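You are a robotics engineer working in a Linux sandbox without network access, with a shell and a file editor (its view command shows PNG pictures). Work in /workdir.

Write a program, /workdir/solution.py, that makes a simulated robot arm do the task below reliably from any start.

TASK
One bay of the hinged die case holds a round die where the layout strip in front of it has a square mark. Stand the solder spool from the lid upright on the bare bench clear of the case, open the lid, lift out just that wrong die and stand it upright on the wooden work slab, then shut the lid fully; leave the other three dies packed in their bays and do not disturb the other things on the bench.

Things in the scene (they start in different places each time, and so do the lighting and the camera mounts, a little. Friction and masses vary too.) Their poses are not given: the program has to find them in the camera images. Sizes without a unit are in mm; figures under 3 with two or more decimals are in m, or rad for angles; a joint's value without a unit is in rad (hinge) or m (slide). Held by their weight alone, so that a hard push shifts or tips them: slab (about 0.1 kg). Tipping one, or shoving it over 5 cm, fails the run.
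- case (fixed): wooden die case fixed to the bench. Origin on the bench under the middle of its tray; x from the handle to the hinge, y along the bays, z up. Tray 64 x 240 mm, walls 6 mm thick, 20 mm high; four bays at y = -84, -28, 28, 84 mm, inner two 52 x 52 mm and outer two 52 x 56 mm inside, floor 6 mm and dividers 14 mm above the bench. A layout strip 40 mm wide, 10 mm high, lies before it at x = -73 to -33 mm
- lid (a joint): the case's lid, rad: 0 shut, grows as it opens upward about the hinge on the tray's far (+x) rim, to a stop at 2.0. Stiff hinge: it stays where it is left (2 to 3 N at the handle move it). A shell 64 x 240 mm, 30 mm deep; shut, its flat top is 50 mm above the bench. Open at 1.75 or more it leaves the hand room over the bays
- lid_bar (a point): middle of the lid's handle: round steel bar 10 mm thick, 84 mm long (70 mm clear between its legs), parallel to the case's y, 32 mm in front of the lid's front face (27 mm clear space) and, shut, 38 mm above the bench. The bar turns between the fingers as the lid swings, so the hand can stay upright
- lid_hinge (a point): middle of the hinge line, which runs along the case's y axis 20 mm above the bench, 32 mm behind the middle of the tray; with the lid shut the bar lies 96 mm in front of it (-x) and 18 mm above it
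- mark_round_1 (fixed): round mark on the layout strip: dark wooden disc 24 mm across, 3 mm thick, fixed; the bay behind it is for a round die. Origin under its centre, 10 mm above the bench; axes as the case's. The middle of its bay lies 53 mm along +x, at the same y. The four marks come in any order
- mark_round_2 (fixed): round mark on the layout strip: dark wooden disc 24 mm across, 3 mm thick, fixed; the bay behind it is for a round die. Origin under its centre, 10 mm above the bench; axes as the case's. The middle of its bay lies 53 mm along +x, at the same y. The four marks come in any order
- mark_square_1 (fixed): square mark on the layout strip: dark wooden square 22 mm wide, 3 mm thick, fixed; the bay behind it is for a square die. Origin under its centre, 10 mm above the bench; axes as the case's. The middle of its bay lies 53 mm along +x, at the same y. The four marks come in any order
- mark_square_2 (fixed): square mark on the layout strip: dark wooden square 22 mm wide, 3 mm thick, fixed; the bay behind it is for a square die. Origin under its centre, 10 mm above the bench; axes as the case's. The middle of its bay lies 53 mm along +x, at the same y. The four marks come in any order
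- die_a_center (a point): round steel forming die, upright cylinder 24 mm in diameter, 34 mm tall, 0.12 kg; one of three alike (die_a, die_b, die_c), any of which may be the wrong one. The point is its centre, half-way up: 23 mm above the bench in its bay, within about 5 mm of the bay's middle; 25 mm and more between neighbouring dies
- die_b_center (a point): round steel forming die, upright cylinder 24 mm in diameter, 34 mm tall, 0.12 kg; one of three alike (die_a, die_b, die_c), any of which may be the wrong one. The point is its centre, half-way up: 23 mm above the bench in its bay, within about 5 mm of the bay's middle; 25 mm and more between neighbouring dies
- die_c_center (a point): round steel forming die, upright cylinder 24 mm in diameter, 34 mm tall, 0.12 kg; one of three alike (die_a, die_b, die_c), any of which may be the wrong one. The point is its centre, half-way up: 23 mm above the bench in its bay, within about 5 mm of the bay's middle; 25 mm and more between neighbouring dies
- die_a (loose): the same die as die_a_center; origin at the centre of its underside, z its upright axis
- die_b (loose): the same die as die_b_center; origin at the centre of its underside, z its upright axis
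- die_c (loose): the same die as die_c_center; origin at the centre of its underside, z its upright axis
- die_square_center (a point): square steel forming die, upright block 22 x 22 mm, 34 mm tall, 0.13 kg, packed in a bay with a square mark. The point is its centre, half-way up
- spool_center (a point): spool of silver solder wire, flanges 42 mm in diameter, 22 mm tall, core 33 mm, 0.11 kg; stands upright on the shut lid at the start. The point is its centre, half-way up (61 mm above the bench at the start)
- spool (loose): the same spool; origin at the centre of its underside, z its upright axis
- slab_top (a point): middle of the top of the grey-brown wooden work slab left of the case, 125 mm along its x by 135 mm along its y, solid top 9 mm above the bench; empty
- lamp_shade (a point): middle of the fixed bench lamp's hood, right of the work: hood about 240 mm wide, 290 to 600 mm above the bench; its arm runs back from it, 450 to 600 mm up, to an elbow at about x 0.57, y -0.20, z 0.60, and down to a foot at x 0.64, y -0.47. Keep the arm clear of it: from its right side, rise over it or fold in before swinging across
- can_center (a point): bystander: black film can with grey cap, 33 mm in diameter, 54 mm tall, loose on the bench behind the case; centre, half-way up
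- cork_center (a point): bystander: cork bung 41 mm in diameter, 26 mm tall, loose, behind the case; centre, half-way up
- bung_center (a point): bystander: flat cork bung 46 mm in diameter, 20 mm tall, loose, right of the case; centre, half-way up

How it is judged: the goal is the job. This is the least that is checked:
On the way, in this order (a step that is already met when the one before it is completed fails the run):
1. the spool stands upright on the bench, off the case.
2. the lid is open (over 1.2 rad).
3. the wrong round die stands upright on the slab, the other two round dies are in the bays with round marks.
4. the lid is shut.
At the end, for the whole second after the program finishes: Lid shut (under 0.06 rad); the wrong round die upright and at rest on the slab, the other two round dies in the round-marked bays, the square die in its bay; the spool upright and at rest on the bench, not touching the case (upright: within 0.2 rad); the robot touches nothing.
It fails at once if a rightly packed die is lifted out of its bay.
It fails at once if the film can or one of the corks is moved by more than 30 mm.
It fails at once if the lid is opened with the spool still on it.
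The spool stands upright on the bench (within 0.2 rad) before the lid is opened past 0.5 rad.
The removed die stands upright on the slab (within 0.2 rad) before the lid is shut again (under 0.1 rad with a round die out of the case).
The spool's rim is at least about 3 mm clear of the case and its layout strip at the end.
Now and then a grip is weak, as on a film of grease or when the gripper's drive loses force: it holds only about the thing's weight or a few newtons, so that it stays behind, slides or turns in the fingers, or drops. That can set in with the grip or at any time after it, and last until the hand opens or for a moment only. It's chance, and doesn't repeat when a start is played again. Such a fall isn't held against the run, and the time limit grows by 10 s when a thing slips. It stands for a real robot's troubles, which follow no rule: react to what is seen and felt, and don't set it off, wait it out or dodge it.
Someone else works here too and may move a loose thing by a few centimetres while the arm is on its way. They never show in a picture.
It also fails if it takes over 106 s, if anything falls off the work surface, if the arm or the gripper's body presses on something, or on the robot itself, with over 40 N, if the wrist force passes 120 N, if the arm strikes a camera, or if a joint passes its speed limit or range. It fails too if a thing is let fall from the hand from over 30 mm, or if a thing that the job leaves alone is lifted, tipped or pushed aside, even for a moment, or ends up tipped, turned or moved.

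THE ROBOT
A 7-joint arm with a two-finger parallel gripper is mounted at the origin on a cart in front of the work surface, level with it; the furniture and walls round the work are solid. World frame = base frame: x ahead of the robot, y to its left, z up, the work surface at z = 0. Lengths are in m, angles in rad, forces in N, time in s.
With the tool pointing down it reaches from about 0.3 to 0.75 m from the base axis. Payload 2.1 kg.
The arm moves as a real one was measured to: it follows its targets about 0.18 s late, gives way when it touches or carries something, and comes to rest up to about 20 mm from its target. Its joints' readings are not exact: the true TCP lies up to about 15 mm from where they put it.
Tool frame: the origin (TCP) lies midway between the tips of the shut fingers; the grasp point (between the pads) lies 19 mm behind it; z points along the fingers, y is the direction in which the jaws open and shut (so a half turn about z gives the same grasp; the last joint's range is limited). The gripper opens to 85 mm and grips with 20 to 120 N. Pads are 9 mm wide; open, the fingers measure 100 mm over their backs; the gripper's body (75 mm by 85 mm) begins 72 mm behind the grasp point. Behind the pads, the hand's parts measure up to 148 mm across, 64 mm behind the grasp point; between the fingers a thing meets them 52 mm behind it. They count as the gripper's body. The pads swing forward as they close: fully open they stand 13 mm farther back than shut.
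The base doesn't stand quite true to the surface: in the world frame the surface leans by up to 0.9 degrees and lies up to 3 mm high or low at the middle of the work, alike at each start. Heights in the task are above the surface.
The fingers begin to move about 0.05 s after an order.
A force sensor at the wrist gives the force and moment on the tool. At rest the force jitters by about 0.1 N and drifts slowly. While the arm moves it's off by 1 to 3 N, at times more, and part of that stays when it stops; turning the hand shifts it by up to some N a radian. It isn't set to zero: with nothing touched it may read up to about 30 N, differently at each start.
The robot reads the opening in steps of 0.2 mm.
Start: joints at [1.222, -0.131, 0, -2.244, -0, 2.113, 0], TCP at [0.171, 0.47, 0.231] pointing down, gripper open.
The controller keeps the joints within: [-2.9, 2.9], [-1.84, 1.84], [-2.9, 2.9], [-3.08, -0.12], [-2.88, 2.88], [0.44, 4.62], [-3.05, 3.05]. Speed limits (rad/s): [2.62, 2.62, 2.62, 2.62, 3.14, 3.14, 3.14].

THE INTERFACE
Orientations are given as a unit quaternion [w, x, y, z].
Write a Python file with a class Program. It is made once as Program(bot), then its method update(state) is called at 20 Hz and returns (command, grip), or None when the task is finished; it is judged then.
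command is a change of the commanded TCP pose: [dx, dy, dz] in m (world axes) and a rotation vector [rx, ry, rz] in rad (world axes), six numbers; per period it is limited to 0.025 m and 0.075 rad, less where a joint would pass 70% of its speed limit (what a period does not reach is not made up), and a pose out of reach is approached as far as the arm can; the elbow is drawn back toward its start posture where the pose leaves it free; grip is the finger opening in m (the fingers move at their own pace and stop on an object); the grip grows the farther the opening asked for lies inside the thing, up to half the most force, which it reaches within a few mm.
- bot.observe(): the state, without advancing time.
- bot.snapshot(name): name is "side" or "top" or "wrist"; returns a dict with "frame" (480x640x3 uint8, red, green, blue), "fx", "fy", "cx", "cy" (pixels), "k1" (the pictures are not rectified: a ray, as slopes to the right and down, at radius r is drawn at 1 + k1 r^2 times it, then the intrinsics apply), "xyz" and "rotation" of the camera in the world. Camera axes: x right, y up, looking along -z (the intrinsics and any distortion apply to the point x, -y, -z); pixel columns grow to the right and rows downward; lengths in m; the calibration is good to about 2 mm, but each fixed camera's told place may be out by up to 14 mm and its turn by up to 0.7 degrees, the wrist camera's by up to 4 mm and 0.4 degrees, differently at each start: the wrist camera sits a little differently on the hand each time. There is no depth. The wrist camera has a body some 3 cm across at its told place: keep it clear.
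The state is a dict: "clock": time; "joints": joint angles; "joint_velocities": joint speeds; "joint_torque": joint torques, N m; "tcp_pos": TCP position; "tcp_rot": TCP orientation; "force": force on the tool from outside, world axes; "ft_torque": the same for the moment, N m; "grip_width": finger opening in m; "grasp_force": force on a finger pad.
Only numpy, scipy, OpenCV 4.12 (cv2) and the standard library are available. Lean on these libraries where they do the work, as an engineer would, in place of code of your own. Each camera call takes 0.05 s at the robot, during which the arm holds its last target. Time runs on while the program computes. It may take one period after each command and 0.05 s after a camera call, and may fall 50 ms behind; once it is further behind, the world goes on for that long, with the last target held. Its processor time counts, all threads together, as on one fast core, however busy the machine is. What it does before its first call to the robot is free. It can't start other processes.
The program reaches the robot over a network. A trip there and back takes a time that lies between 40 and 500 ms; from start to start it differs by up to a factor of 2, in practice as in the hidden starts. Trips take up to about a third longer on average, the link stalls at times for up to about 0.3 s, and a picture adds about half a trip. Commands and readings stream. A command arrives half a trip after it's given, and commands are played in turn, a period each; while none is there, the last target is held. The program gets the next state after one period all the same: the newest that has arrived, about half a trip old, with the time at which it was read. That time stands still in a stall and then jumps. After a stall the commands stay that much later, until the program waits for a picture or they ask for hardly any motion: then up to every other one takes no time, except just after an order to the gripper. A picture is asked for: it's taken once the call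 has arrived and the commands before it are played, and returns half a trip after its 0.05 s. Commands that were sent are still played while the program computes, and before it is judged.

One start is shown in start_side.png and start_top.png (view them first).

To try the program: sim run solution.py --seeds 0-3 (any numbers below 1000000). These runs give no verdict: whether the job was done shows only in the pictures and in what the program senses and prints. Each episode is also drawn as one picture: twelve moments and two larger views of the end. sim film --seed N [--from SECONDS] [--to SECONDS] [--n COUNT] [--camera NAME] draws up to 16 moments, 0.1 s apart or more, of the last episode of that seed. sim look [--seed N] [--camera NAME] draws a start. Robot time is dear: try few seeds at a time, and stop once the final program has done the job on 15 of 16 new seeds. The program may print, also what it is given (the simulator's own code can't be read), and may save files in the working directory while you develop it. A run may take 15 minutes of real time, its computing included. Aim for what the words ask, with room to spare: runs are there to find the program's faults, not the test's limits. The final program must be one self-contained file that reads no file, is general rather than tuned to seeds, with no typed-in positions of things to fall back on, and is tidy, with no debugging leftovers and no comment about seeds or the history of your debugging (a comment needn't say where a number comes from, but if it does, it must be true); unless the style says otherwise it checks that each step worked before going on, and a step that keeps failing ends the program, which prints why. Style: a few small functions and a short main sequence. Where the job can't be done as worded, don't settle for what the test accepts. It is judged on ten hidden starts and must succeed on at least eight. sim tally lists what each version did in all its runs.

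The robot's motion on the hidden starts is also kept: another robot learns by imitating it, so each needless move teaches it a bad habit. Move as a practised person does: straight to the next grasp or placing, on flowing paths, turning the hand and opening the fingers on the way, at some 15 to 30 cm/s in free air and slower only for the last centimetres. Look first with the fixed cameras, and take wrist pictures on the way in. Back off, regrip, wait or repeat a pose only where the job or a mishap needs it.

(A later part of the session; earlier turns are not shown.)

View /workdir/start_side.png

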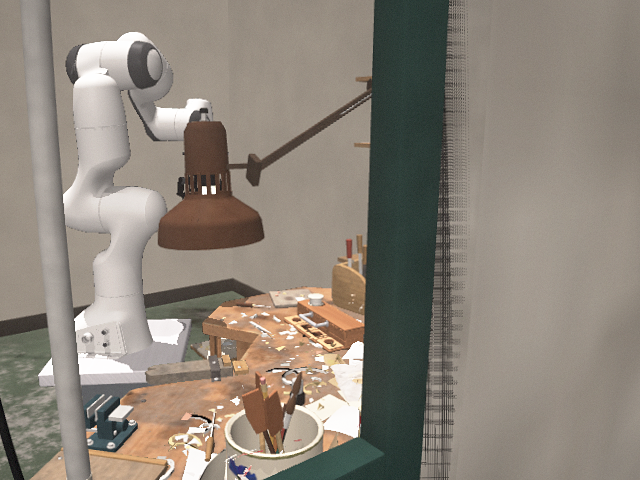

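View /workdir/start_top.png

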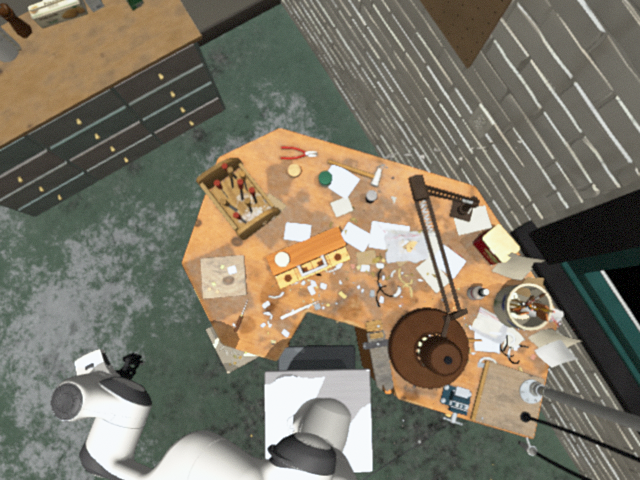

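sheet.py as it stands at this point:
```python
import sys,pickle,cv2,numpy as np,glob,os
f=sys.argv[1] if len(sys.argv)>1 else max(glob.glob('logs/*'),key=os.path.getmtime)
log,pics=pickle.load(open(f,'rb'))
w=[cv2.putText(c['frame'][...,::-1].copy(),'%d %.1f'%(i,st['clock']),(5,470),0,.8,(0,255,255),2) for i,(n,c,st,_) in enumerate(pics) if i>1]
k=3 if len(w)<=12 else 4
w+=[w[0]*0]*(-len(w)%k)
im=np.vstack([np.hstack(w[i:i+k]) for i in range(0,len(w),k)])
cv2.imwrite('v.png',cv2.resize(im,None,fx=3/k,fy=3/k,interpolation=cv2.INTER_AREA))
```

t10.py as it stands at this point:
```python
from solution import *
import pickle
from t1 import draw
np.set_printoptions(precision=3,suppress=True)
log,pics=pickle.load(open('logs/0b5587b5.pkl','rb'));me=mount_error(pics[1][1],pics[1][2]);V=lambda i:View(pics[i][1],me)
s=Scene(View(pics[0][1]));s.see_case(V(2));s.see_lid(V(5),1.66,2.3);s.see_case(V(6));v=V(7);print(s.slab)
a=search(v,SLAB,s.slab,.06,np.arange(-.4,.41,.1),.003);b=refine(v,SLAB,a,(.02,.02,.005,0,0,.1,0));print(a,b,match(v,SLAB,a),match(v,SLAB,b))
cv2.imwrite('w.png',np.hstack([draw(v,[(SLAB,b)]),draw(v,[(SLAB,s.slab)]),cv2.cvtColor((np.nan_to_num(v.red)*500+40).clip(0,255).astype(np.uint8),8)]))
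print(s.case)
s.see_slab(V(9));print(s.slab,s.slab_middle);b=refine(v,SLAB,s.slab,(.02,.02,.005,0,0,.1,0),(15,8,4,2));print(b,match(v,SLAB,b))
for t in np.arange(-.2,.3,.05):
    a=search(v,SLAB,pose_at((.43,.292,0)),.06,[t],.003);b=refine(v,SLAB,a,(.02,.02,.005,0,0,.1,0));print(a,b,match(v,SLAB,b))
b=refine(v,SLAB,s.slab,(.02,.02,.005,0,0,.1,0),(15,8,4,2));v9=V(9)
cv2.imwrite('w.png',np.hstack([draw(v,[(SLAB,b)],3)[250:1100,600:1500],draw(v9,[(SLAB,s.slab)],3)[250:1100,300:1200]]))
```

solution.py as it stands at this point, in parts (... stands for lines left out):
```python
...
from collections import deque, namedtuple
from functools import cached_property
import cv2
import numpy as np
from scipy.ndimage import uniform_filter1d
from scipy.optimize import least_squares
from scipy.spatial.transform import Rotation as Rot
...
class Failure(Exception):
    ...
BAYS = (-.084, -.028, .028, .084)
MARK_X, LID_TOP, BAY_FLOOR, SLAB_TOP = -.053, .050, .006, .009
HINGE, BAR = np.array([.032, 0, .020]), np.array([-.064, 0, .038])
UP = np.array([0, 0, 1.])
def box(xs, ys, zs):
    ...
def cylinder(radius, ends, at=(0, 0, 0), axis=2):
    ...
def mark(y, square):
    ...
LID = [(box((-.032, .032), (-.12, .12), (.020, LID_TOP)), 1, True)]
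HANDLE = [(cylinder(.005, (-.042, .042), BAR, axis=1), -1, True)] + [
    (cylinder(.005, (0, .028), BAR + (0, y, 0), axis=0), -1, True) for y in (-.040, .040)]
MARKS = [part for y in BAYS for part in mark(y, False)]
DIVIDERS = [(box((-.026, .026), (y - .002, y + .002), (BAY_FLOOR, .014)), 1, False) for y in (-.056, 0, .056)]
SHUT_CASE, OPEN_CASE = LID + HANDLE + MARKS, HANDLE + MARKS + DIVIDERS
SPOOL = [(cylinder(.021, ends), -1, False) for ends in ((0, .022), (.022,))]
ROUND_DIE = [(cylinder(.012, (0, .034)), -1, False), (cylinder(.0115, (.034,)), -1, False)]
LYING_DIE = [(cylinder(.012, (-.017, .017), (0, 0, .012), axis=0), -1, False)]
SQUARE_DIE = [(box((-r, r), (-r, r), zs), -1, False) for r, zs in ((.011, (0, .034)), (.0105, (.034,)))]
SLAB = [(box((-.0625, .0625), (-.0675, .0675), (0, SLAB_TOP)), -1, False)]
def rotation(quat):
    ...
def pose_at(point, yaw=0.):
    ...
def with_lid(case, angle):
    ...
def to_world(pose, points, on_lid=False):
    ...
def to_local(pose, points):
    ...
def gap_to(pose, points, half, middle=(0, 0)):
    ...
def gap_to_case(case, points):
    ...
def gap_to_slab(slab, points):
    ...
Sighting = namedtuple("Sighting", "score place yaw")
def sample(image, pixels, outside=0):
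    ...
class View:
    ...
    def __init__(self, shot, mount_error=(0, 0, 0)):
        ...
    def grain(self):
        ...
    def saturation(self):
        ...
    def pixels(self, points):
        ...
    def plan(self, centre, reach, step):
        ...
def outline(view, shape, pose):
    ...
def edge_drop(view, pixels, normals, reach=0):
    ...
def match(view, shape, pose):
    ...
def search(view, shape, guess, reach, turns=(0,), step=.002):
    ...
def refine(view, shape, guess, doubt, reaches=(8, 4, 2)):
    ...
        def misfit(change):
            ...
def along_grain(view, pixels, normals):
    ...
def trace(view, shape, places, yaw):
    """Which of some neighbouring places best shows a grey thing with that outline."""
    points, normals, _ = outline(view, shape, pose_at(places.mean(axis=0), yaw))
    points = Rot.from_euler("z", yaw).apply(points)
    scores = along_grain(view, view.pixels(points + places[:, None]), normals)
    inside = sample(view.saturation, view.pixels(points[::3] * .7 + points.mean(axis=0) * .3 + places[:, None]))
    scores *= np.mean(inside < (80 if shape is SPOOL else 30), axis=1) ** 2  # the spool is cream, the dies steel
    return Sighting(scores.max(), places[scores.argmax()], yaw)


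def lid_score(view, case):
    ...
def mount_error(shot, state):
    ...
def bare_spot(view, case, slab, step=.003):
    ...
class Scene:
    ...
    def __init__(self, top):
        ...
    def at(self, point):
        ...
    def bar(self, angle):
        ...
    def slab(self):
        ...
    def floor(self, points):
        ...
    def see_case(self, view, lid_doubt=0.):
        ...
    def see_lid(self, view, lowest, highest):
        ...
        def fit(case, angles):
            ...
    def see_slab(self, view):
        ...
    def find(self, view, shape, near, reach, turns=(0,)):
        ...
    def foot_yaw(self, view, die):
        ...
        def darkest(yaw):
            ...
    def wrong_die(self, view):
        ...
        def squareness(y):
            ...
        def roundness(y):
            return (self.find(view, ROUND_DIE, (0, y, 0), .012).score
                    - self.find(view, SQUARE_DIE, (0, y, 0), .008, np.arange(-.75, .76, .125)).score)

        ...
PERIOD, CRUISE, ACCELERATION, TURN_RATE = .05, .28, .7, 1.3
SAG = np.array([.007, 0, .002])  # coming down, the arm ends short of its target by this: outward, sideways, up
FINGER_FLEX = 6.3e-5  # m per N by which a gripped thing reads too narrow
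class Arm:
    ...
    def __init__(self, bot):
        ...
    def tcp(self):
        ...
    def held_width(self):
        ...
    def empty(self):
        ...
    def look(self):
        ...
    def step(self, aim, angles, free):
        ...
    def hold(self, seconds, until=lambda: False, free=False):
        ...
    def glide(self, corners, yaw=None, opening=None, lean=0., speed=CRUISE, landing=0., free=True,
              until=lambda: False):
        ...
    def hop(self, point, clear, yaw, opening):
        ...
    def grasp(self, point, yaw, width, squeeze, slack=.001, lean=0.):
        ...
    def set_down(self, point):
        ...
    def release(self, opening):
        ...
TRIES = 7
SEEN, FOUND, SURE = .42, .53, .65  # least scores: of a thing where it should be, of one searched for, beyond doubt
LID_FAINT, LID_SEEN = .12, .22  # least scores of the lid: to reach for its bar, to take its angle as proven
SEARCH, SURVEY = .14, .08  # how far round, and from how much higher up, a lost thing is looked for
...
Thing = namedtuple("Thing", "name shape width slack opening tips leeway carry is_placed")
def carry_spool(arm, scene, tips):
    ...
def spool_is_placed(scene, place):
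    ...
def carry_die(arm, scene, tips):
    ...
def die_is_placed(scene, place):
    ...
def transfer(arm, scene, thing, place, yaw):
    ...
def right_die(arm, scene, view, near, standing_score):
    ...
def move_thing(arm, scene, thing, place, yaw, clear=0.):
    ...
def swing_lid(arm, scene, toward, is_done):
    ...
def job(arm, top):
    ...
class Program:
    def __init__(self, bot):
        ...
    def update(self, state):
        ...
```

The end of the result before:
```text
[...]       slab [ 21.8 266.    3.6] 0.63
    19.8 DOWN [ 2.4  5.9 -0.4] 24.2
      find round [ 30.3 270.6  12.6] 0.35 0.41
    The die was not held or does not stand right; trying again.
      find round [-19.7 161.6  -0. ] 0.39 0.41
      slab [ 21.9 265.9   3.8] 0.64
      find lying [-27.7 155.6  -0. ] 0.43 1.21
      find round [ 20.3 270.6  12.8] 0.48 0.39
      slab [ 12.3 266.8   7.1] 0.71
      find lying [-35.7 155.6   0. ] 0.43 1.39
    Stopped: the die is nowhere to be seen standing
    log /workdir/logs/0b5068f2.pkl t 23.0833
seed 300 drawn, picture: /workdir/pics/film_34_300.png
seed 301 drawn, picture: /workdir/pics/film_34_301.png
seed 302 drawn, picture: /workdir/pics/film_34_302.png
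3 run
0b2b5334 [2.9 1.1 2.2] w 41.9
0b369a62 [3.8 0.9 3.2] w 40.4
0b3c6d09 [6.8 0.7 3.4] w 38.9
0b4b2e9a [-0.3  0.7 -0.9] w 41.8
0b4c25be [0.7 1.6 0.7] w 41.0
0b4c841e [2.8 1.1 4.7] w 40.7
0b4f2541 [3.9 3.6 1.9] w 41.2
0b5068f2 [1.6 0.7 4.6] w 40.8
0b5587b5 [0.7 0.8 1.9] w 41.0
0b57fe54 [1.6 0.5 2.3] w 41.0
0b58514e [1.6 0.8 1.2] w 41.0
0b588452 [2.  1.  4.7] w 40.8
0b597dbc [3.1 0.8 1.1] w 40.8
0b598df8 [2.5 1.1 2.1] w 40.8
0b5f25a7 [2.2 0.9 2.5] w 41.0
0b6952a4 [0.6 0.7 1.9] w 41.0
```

```bash
cd /workdir && python3 sheet.py logs/0b5068f2.pkl
```

View /workdir/v.png

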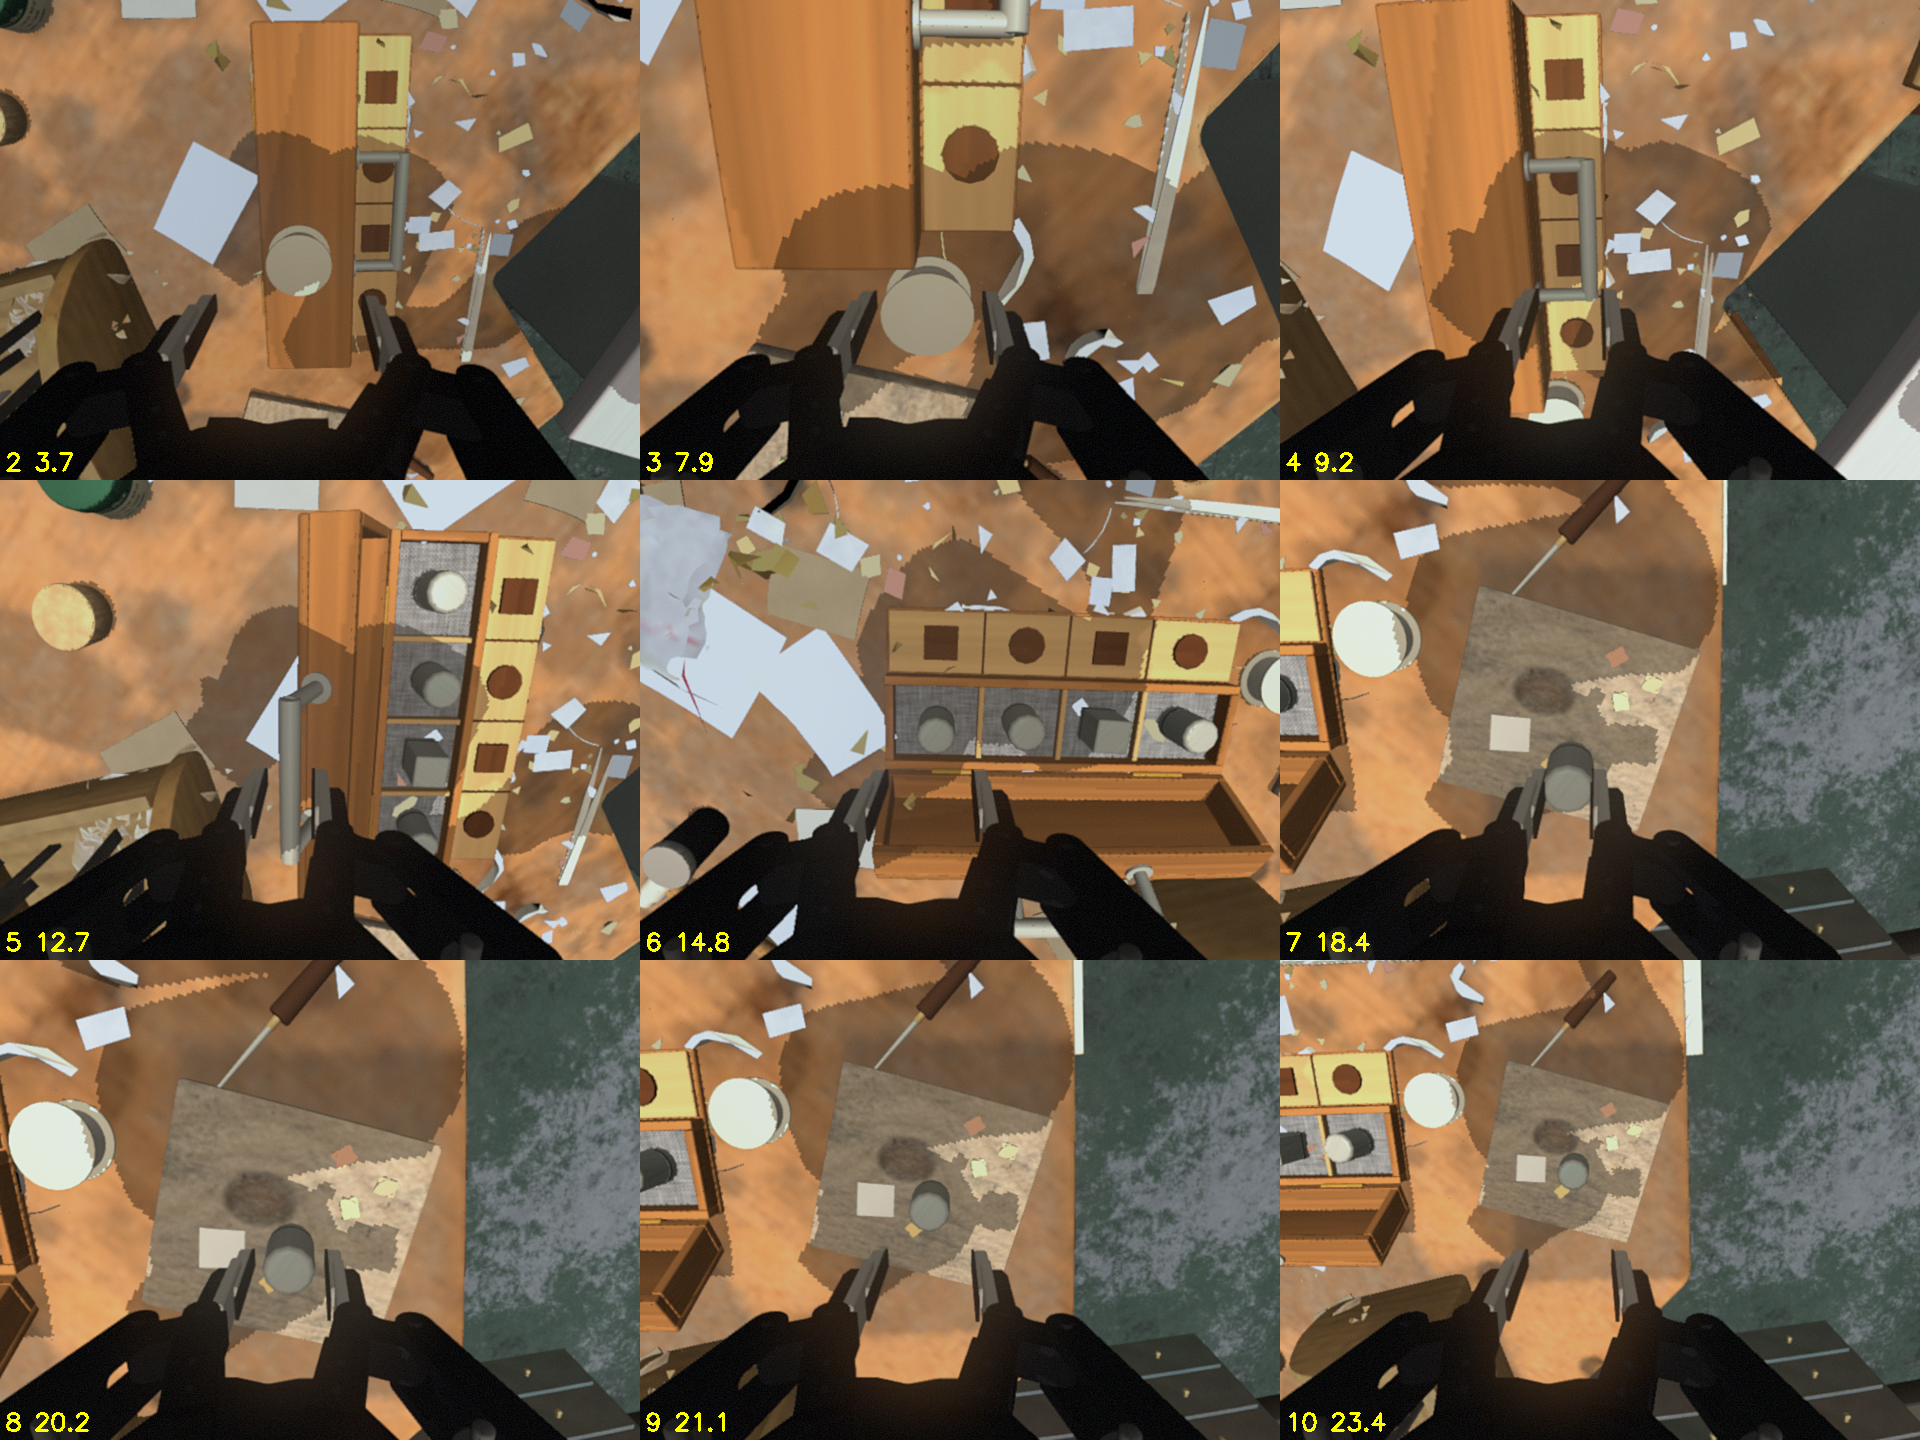

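```bash
cd /workdir && cat > t17.py <<'E'
from solution import *
import solution as S
import pickle,glob
np.set_printoptions(precision=2,suppress=True,linewidth=200)
def raw(view,shape,place,yaw=0):
    pts,n,_=outline(view,shape,pose_at(place,yaw));pts=Rot.from_euler('z',yaw).apply(pts)
    g=along_grain(view,view.pixels(pts+place)[None],n)[0]
    px=view.pixels(pts[::3]*.7+pts.mean(0)*.3+place)[None]
    rgb=sample(view.rgb,px)[0].astype(float)+6
    return g,np.percentile(sample(view.saturation,px),(50,90)),np.median(np.log(rgb[:,0]/rgb[:,1])),np.median(np.log(rgb[:,1]/rgb[:,2]))
for n in sorted(glob.glob('logs/*')):
    log,pics=pickle.load(open(n,'rb'));me=mount_error(pics[1][1],pics[1][2]);V=lambda i:View(pics[i][1],me)
    s=Scene(View(pics[0][1]));s.see_case(V(2));out=[]
    for i in range(3,len(pics)):
        if pics[i][3]>len(log): continue
        l=log[pics[i][3]-1];st=pics[i][2];v=V(i)
        if abs(l[3]-.03)<1e-4: s.see_lid(v,s.case[6],s.case[6])
        if abs(l[3]-.04)<1e-4 or abs(l[3]-.045)<1e-4:
            if l[3]>.042: s.see_slab(V(i-1))
            else: s.see_case(v)
            w=View(pics[i][1],me);w.saturation=np.zeros((480,640),np.uint8)
            f=s.find(w,ROUND_DIE,to_local(s.case,l[1]),.016)
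            print(n[5:13],i,'hover' if l[3]<.042 else 'rel  ','%.2f sat %s rg %.2f gb %.2f'%raw(v,ROUND_DIE,s.at(f.place)),(f.place*1e3).round(), end=' ')
            if l[3]>.042:
                rgb=v.rgb.astype(float)+6
                px=v.pixels(to_world(s.slab,box(np.linspace(-.05,.0,10),np.linspace(-.05,.05,10),[.009])))[None]
                c=sample(rgb,px)[0];print('slab rg %.2f gb %.2f'%(np.nanmedian(np.log(c[:,0]/c[:,1])),np.nanmedian(np.log(c[:,1]/c[:,2]))),end='')
            print()
E
python3 t17.py 2>/dev/null
```

```text
0b2b5334 6 hover 0.71 sat [1. 2.] rg 0.00 gb 0.00 [ 0. 84.  6.] 
0b2b5334 8 rel   0.65 sat [2. 3.] rg 0.00 gb 0.01 [-65. 315.  16.] slab rg 0.09 gb 0.12
0b369a62 8 hover 0.68 sat [ 5.  10.8] rg 0.02 gb 0.00 [  1. -28.   6.] 
0b369a62 10 rel   0.65 sat [3.  4.7] rg 0.01 gb 0.00 [  5. 278.  13.] slab rg 0.09 gb 0.13
0b3c6d09 6 hover 0.70 sat [20. 23.] rg 0.03 gb 0.05 [-2. 87.  6.] 
0b3c6d09 8 rel   0.64 sat [20.  22.7] rg 0.03 gb 0.05 [-20. 292.  13.] slab rg 0.09 gb 0.15
0b4b2e9a 7 hover 0.75 sat [11. 12.] rg 0.03 gb 0.01 [ -1. -26.   6.] 
0b4b2e9a 9 rel   0.70 sat [11. 12.] rg 0.03 gb 0.01 [-35. 297.  12.] slab rg 0.09 gb 0.13
0b4c841e 6 hover 0.69 sat [13.  46.9] rg 0.03 gb 0.02 [  1. -25.   6.] 
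0b4c841e 8 rel   0.67 sat [ 3.  27.1] rg 0.00 gb 0.01 [ 60. 343.  15.] slab rg 0.10 gb 0.14
0b4f2541 6 hover 0.70 sat [ 9. 10.] rg 0.01 gb -0.04 [ 2. 27.  6.] 
0b5068f2 6 hover 0.74 sat [24.5 30.4] rg 0.01 gb 0.09 [  1. -86.   6.] 
0b5068f2 8 rel   0.72 sat [28.  34.7] rg 0.01 gb 0.10 [ 27. 271.  13.] slab rg 0.11 gb 0.19
0b5068f2 9 hover 0.74 sat [25.  34.7] rg 0.00 gb 0.10 [ 27. 270.  13.] 
0b5068f2 10 hover 0.76 sat [25.  34.7] rg -0.02 gb 0.10 [ 19. 271.  13.] 
0b5587b5 6 hover 0.72 sat [15. 16.] rg -0.06 gb 0.02 [  2. -29.   6.] 
0b5587b5 7 hover 0.37 sat [39.  42.7] rg 0.06 gb 0.10 [ 50. 296.   9.] 
0b5587b5 10 hover 0.82 sat [15.  16.7] rg -0.06 gb 0.01 [ 76. 343.   9.] 
0b57fe54 6 hover 0.66 sat [12. 12.] rg 0.04 gb 0.00 [-0. 25.  6.] 
0b58514e 6 hover 0.68 sat [15.  25.4] rg 0.02 gb 0.04 [ 1. 87.  6.] 
0b58514e 8 rel   0.66 sat [10. 13.] rg 0.01 gb 0.03 [-43. 282.  11.] slab rg 0.07 gb 0.16
0b588452 7 hover 0.65 sat [14. 15.] rg -0.05 gb 0.03 [-1. 30.  6.] 
0b588452 9 rel   0.59 sat [14. 15.] rg -0.06 gb 0.03 [  4. 331.  13.] slab rg 0.06 gb 0.11
0b597dbc 6 hover 0.55 sat [7.  8.7] rg -0.02 gb 0.02 [ -1. -29.   6.] 
0b598df8 6 hover 0.59 sat [16. 17.] rg 0.03 gb 0.03 [-2. 28.  6.] 
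0b598df8 8 rel   0.69 sat [15.  16.7] rg 0.03 gb 0.03 [-47. 331.  10.] slab rg 0.12 gb 0.18
0b5f25a7 6 hover 0.68 sat [6. 8.] rg -0.02 gb 0.02 [ -1. -83.   6.] 
0b5f25a7 8 rel   0.72 sat [8. 9.] rg -0.02 gb 0.02 [-10. 337.  16.] slab rg 0.08 gb 0.13
0b6952a4 6 hover 0.72 sat [4. 5.] rg -0.01 gb 0.02 [ -3. -29.   6.] 
0b6952a4 7 hover 0.70 sat [4.5 5. ] rg -0.00 gb 0.02 [ -1. -33.   6.] 
0b6952a4 8 hover 0.32 sat [132. 135.] rg 0.30 gb 0.40 [-50. 204.  -0.] 
0b6952a4 9 hover 0.41 sat [58.  62.7] rg 0.09 gb 0.16 [-74. 270.   9.] 
0b6952a4 10 hover 0.46 sat [58. 62.] rg 0.09 gb 0.16 [-84. 268.   9.]
```

```bash
cd /workdir && cat > t18.py <<'E'
exec(open('t17.py').read().split('for n in sorted')[0])
for n in sorted(glob.glob('logs/*')):
    log,pics=pickle.load(open(n,'rb'));me=mount_error(pics[1][1],pics[1][2]);V=lambda i:View(pics[i][1],me)
    top=View(pics[0][1]);s=Scene(top);v=V(2);s.see_case(v)
    f=s.find(v,SPOOL,s.spool,.045)
    print(n[5:13],'%.2f'%f.score,'%.2f sat %s rg %.2f gb %.2f'%raw(v,SPOOL,s.at(f.place)),' case %.2f %.2f'%(match(v,MARKS,s.case),match(v,HANDLE,s.case)),end=' ')
    s=Scene(top);print('top %.2f %.2f %.2f'%(match(top,SHUT_CASE,s.case),match(top,SPOOL,pose_at(s.at(s.spool))),match(top,SLAB,s.slab)))
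E
python3 t18.py; sim look --seed 203 --camera wrist
```

```text
0b2b5334 0.92 0.92 sat [28.  28.6] rg 0.03 gb 0.08  case 0.34 0.66 top 0.56 0.97 0.57
0b369a62 0.93 0.93 sat [34. 35.] rg 0.03 gb 0.11  case 0.35 0.54 top 0.63 0.96 0.75
0b3c6d09 0.81 0.81 sat [40. 43.] rg 0.04 gb 0.13  case 0.36 0.52 top 0.63 0.96 0.63
0b4b2e9a 0.89 0.89 sat [31. 32.] rg 0.02 gb 0.09  case 0.52 0.55 top 0.68 0.96 0.78
0b4c25be 0.92 0.92 sat [28. 29.] rg 0.02 gb 0.09  case 0.44 0.55 top 0.64 0.97 0.71
0b4c841e 0.94 0.94 sat [39. 46.] rg 0.05 gb 0.12  case 0.27 0.59 top 0.59 0.96 0.57
0b4f2541 0.95 0.96 sat [15. 21.] rg -0.03 gb 0.05  case 0.61 0.48 top 0.59 0.97 0.69
0b5068f2 0.92 0.93 sat [52. 54.] rg 0.06 gb 0.16  case 0.43 0.53 top 0.63 0.96 0.62
0b5587b5 0.94 0.94 sat [11. 11.] rg 0.00 gb 0.04  case 0.51 0.59 top 0.64 0.96 0.59
0b57fe54 0.92 0.92 sat [20. 39.] rg -0.00 gb 0.08  case 0.58 0.49 top 0.62 0.96 0.58
0b58514e 0.94 0.93 sat [37. 38.] rg 0.02 gb 0.13  case 0.59 0.43 top 0.64 0.97 0.74
0b588452 0.94 0.95 sat [15.  22.6] rg 0.00 gb 0.06  case 0.39 0.56 top 0.66 0.96 0.68
0b597dbc 0.95 0.94 sat [25. 27.] rg 0.01 gb 0.08  case 0.59 0.54 top 0.66 0.97 0.71
0b598df8 0.93 0.93 sat [50. 51.] rg 0.07 gb 0.15  case 0.38 0.58 top 0.63 0.97 0.70
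0b5f25a7 0.92 0.92 sat [26.  29.6] rg 0.01 gb 0.10  case 0.30 0.54 top 0.62 0.97 0.47
0b6952a4 0.92 0.91 sat [41. 42.] rg 0.03 gb 0.13  case 0.48 0.61 top 0.63 0.95 0.62
picture: /workdir/pics/look_13.png
```

View /workdir/pics/look_13.png

```bash
cd /workdir && python3 - <<'E'
import cv2,numpy as np
im=cv2.imread('pics/film_30_203.png')
h=cv2.cvtColor(cv2.blur(im,(3,3)),cv2.COLOR_BGR2HSV)
for n,(x,y) in dict(bar=(297,890),bar2=(297,935),paper=(40,820),paper2=(150,700),paper3=(150,970)).items(): print(n,im[y,x],h[y,x])
E
```

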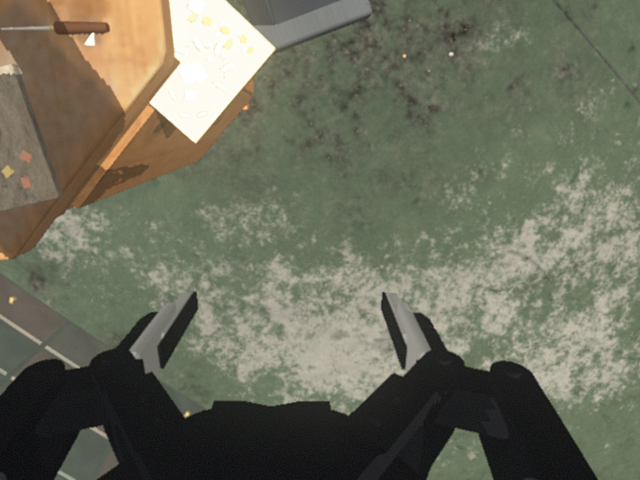

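```text
bar [87 93 99] [15 31 99]
bar2 [154 166 177] [ 15  32 176]
paper [154 192 216] [ 18  73 216]
paper2 [176 198 214] [ 18  45 214]
paper3 [185 209 225] [ 18  45 225]
```

```bash
cd /workdir && python3 - <<'E'
s=open('solution.py').read()
a='''    scores *= np.mean(inside < (80 if shape is SPOOL else 30), axis=1) ** 2  # the spool is cream, the dies steel
'''
b='''    too_vivid = 105 if shape is SPOOL else 65  # the spool is cream and the dies steel, but the light tints both
    scores *= np.clip((too_vivid - inside.astype(float)) / 20, 0, 1).mean(axis=1) ** 2
'''
assert a in s
open('solution.py','w').write(s.replace(a,b))
E
cat > t19.py <<'E'
from solution import *
import pickle,glob
np.set_printoptions(precision=2,suppress=True,linewidth=200)
for n in sorted(glob.glob('logs/*')):
    log,pics=pickle.load(open(n,'rb'));me=mount_error(pics[1][1],pics[1][2]);V=lambda i:View(pics[i][1],me)
    s=Scene(View(pics[0][1]));s.see_case(V(2));out=[];first=True
    for i in range(3,len(pics)):
        if pics[i][3]>len(log): continue
        l=log[pics[i][3]-1];st=pics[i][2];v=V(i)
        if abs(l[3]-.03)<1e-4:
            s.see_lid(v,s.case[6],s.case[6])
            if s.case[6]>1.78 and not s.packed:
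                sq=[match(v, mark(y, True), s.case) - match(v, mark(y, False), s.case) for y in BAYS]
                r=[(s.find(v, ROUND_DIE, (0, y, 0), .012).score,s.find(v, SQUARE_DIE, (0, y, 0), .008, np.arange(-.75, .76, .125)).score) for y in BAYS]
                out.append('wrong %d sq %s rd %s'%(s.wrong_die(v)[1]*1e3,np.array(sq),np.array([a-b for a,b in r])))
        if abs(l[3]-.016)<1e-4: s.see_slab(v);out.append('slab %.2f'%match(v,SLAB,s.slab))
        if abs(l[3]-.04)<1e-4 or abs(l[3]-.045)<1e-4:
            if l[3]<.042: s.see_case(v)
            f=s.find(v,ROUND_DIE,to_local(s.case,l[1]),.016 if first or l[3]>.042 else SEARCH);first=False
            out.append('%s %.2f'%('hover' if l[3]<.042 else 'rel',f.score))
    print(n[5:13],' | '.join(out))
E
python3 t19.py; python3 sheet.py logs/0b4c841e.pkl
```

View /workdir/v.png

```text
0b2b5334 wrong 84 sq [-0.27  0.34 -0.37  0.36] rd [ 0.26 -0.17  0.25  0.03] | hover 0.69 | slab 0.39 | rel 0.64
0b369a62 wrong -28 sq [-0.23  0.28  0.29 -0.14] rd [ 0.2   0.26 -0.19 -0.04] | hover 0.68 | slab 0.53 | rel 0.65
0b3c6d09 wrong 84 sq [ 0.25 -0.29 -0.21  0.22] rd [-0.27  0.26  0.23  0.01] | hover 0.70 | slab 0.37 | rel 0.62
0b4b2e9a wrong -28 sq [-0.38  0.33 -0.49  0.3 ] rd [0.26 0.27 0.28 0.  ] | hover 0.74 | slab 0.49 | rel 0.70
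0b4c25be wrong -84 sq [ 0.29 -0.29 -0.31  0.29] rd [0.21 0.26 0.18 0.  ] | slab 0.53
0b4c841e wrong -28 sq [-0.33  0.22 -0.35  0.32] rd [0.23 0.12 0.2  0.07] | hover 0.62 | slab 0.25 | rel 0.67
0b4f2541 wrong 28 sq [-0.33 -0.26  0.4   0.33] rd [0.24 0.32 0.24 0.  ] | hover 0.70
0b5068f2 wrong -84 sq [ 0.31 -0.47  0.42 -0.35] rd [ 0.22  0.34 -0.32  0.04] | hover 0.74 | slab 0.63 | rel 0.72 | hover 0.75 | hover 0.75
0b5587b5 wrong -28 sq [-0.35  0.35  0.36 -0.32] rd [ 0.17  0.28 -0.29  0.01] | hover 0.72 | hover 0.59 | slab 0.49 | hover 0.81
0b57fe54 wrong 28 sq [-0.35  0.35  0.37 -0.32] rd [ 0.26 -0.26  0.26  0.  ] | hover 0.68 | slab 0.48
0b58514e wrong 84 sq [-0.32 -0.33  0.39  0.35] rd [ 0.23  0.29 -0.26  0.  ] | hover 0.67 | slab 0.63 | rel 0.66
0b588452 wrong 28 sq [-0.38  0.35  0.36 -0.24] rd [ 0.23 -0.27  0.25 -0.02] | hover 0.64 | slab 0.62 | rel 0.60
0b597dbc wrong -28 sq [-0.42  0.36  0.4  -0.34] rd [ 0.2   0.23 -0.21  0.  ] | hover 0.57 | slab 0.57
0b598df8 wrong 28 sq [-0.43 -0.47  0.43  0.34] rd [0.14 0.22 0.26 0.  ] | hover 0.60 | slab 0.39 | rel 0.71
0b5f25a7 wrong -84 sq [ 0.23  0.29 -0.25 -0.2 ] rd [ 0.25 -0.3   0.24  0.01] | hover 0.68 | slab 0.46 | rel 0.69
0b6952a4 wrong -28 sq [ 0.26  0.32 -0.39 -0.32] rd [-0.25  0.25  0.29  0.01] | hover 0.72 | hover 0.69 | hover 0.39 | hover 0.38 | hover 0.52
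```

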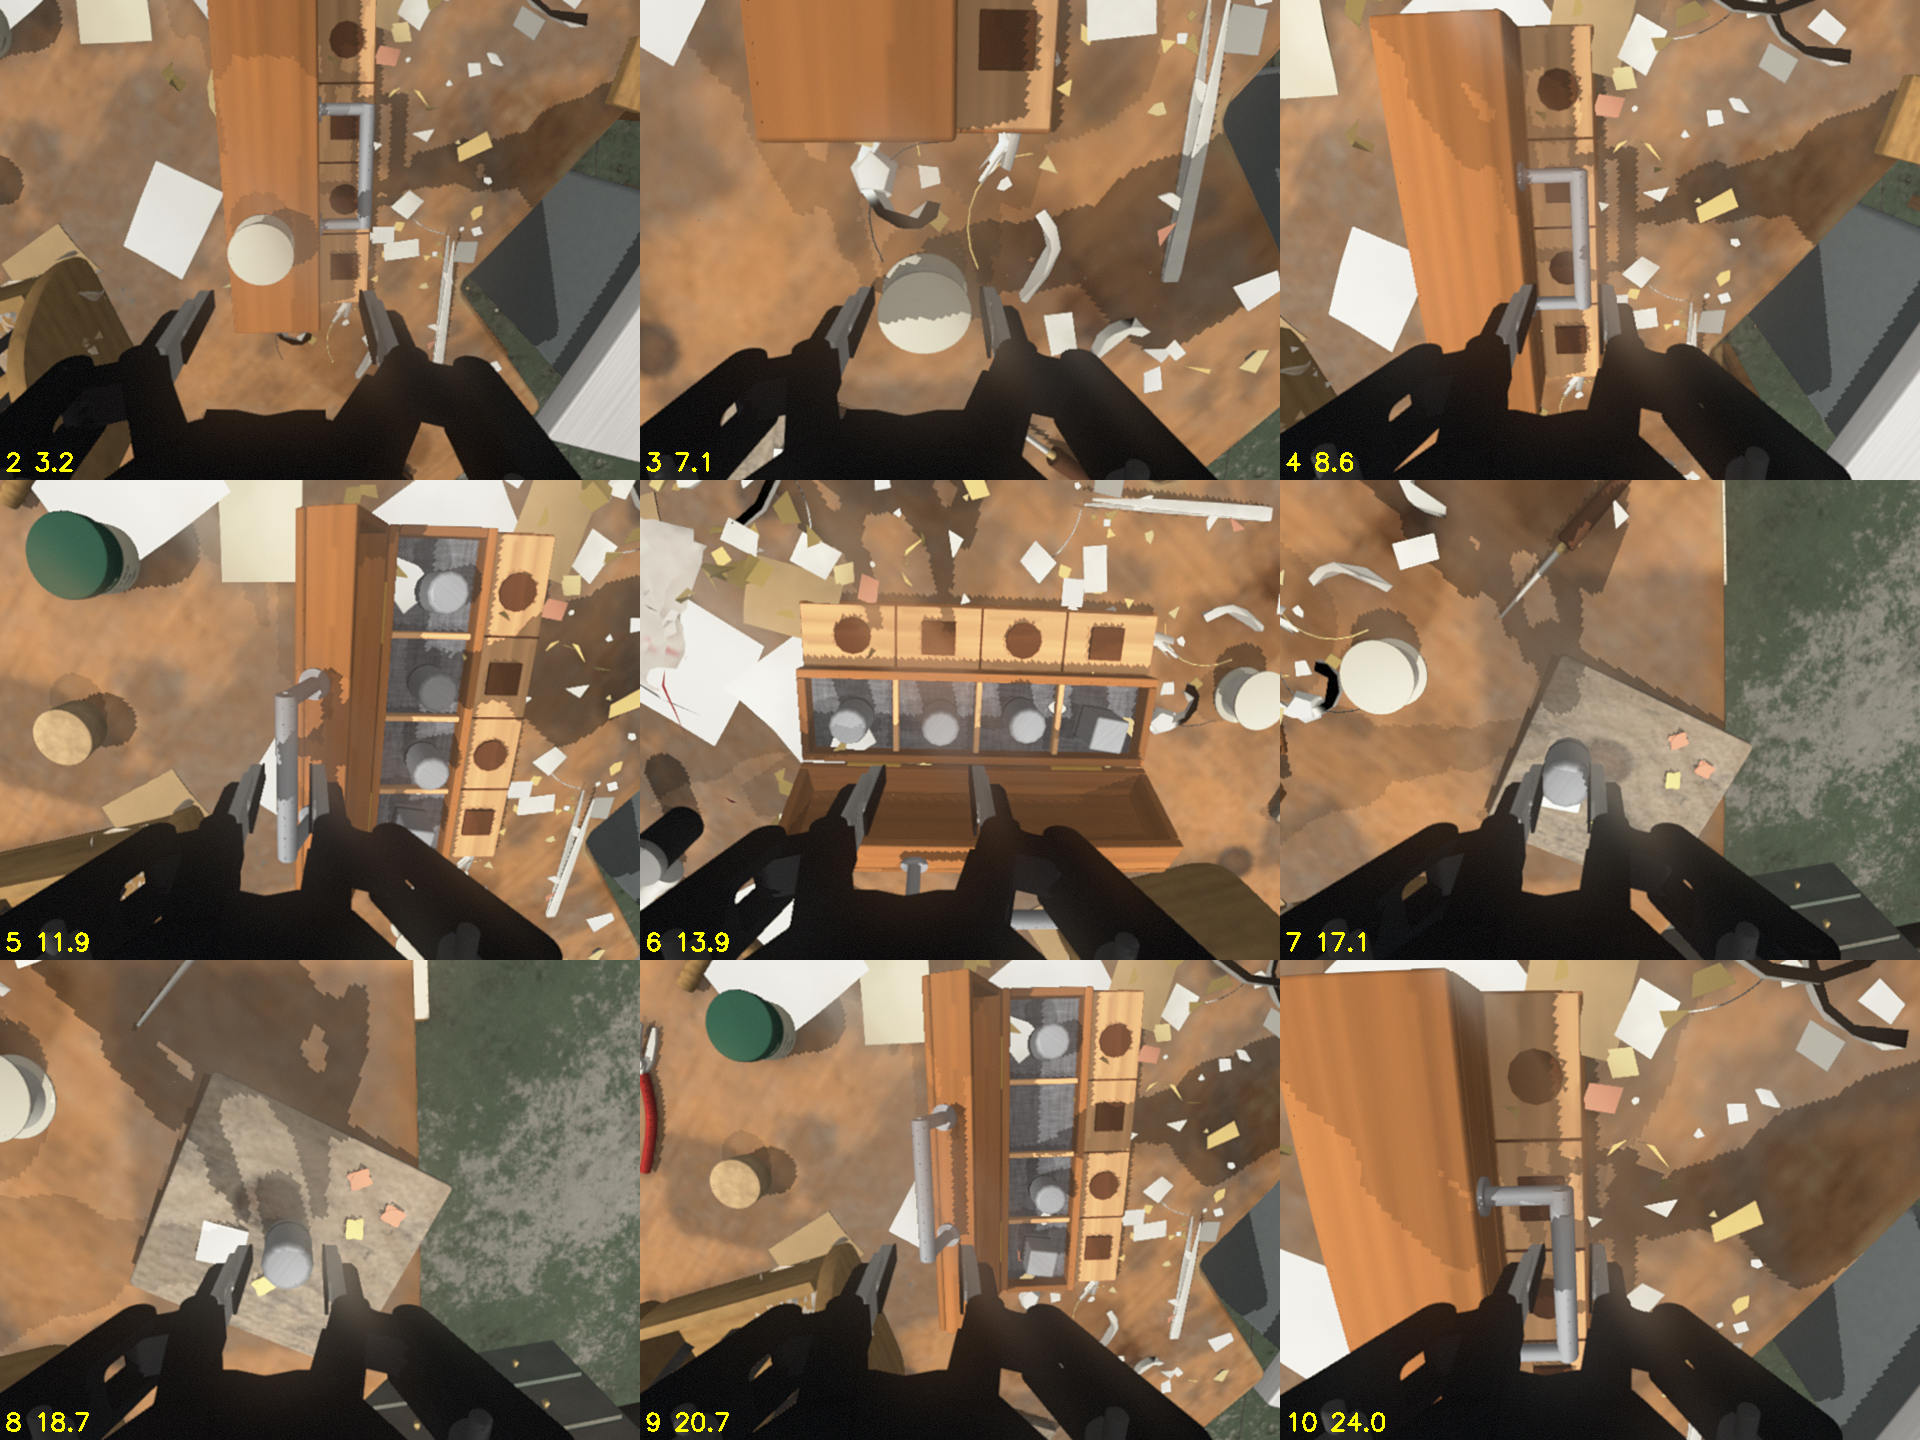

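```bash
cd /workdir && python3 - <<'E'
s=open('solution.py').read()
a='''            return (self.find(view, ROUND_DIE, (0, y, 0), .012).score
                    - self.find(view, SQUARE_DIE, (0, y, 0), .008, np.arange(-.75, .76, .125)).score)
'''
b='''            """Near 0 for a bay that the hand hides, so that the other one decides."""
            return (self.find(view, ROUND_DIE, (0, y, 0), .012).score ** 2
                    - self.find(view, SQUARE_DIE, (0, y, 0), .008, np.arange(-.75, .76, .125)).score ** 2)
'''
assert a in s
open('solution.py','w').write(s.replace(a,b))
E
cat > t20.py <<'E'
from solution import *
import pickle,glob
np.set_printoptions(precision=2,suppress=True,linewidth=200)
ims=[]
for n in ('logs/0b5587b5.pkl','logs/0b6952a4.pkl'):
    log,pics=pickle.load(open(n,'rb'));me=mount_error(pics[1][1],pics[1][2]);V=lambda i:View(pics[i][1],me)
    s=Scene(View(pics[0][1]));s.see_case(V(2));out=[];first=True
    for i in range(3,len(pics)):
        if pics[i][3]>len(log): continue
        l=log[pics[i][3]-1];st=pics[i][2];v=V(i)
        if abs(l[3]-.03)<1e-4:
            s.see_lid(v,s.case[6],s.case[6])
            if s.case[6]>1.78 and not s.packed: s.wrong_die(v)
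        if abs(l[3]-.04)<1e-4:
            s.see_case(v)
            if first: first=False;continue
            p=to_local(s.case,l[1]);f=s.find(v,ROUND_DIE,p,SEARCH);g=s.find(v,LYING_DIE,p,SEARCH,np.arange(0,np.pi,.2))
            print(n,i,'%.2f'%f.score,f.place*1e3,'lying %.2f'%g.score,g.place*1e3)
            im=v.rgb[...,::-1].copy()
            for h,c in((f,(0,255,0)),(g,(0,0,255))): cv2.circle(im,tuple(int(x) for x in v.pixels(s.at(h.place+UP*.012))),6,c,2)
            ims.append(im)
cv2.imwrite('v.png',np.vstack([np.hstack(ims[:3]),np.hstack(ims[3:6])]))
E
python3 t20.py
```

View /workdir/v.png

```text
logs/0b5587b5.pkl 7 0.59 [-19.63 299.78   9.  ] lying 0.79 [-23.63 298.78  -0.  ]
logs/0b5587b5.pkl 10 0.83 [ 76.32 343.34   9.  ] lying 0.42 [ 82.32 318.34   9.  ]
logs/0b6952a4.pkl 7 0.69 [ -1.29 -31.96   6.  ] lying 0.50 [  4.71 -34.96   6.  ]
logs/0b6952a4.pkl 8 0.39 [-65.44 184.55   0.  ] lying 0.89 [ 34.56 240.55   0.  ]
logs/0b6952a4.pkl 9 0.38 [-66.45 186.55   0.  ] lying 0.41 [-71.45 182.55   0.  ]
logs/0b6952a4.pkl 10 0.52 [-85.63 292.02   9.  ] lying 0.88 [ 29.37 241.02   0.  ]
```

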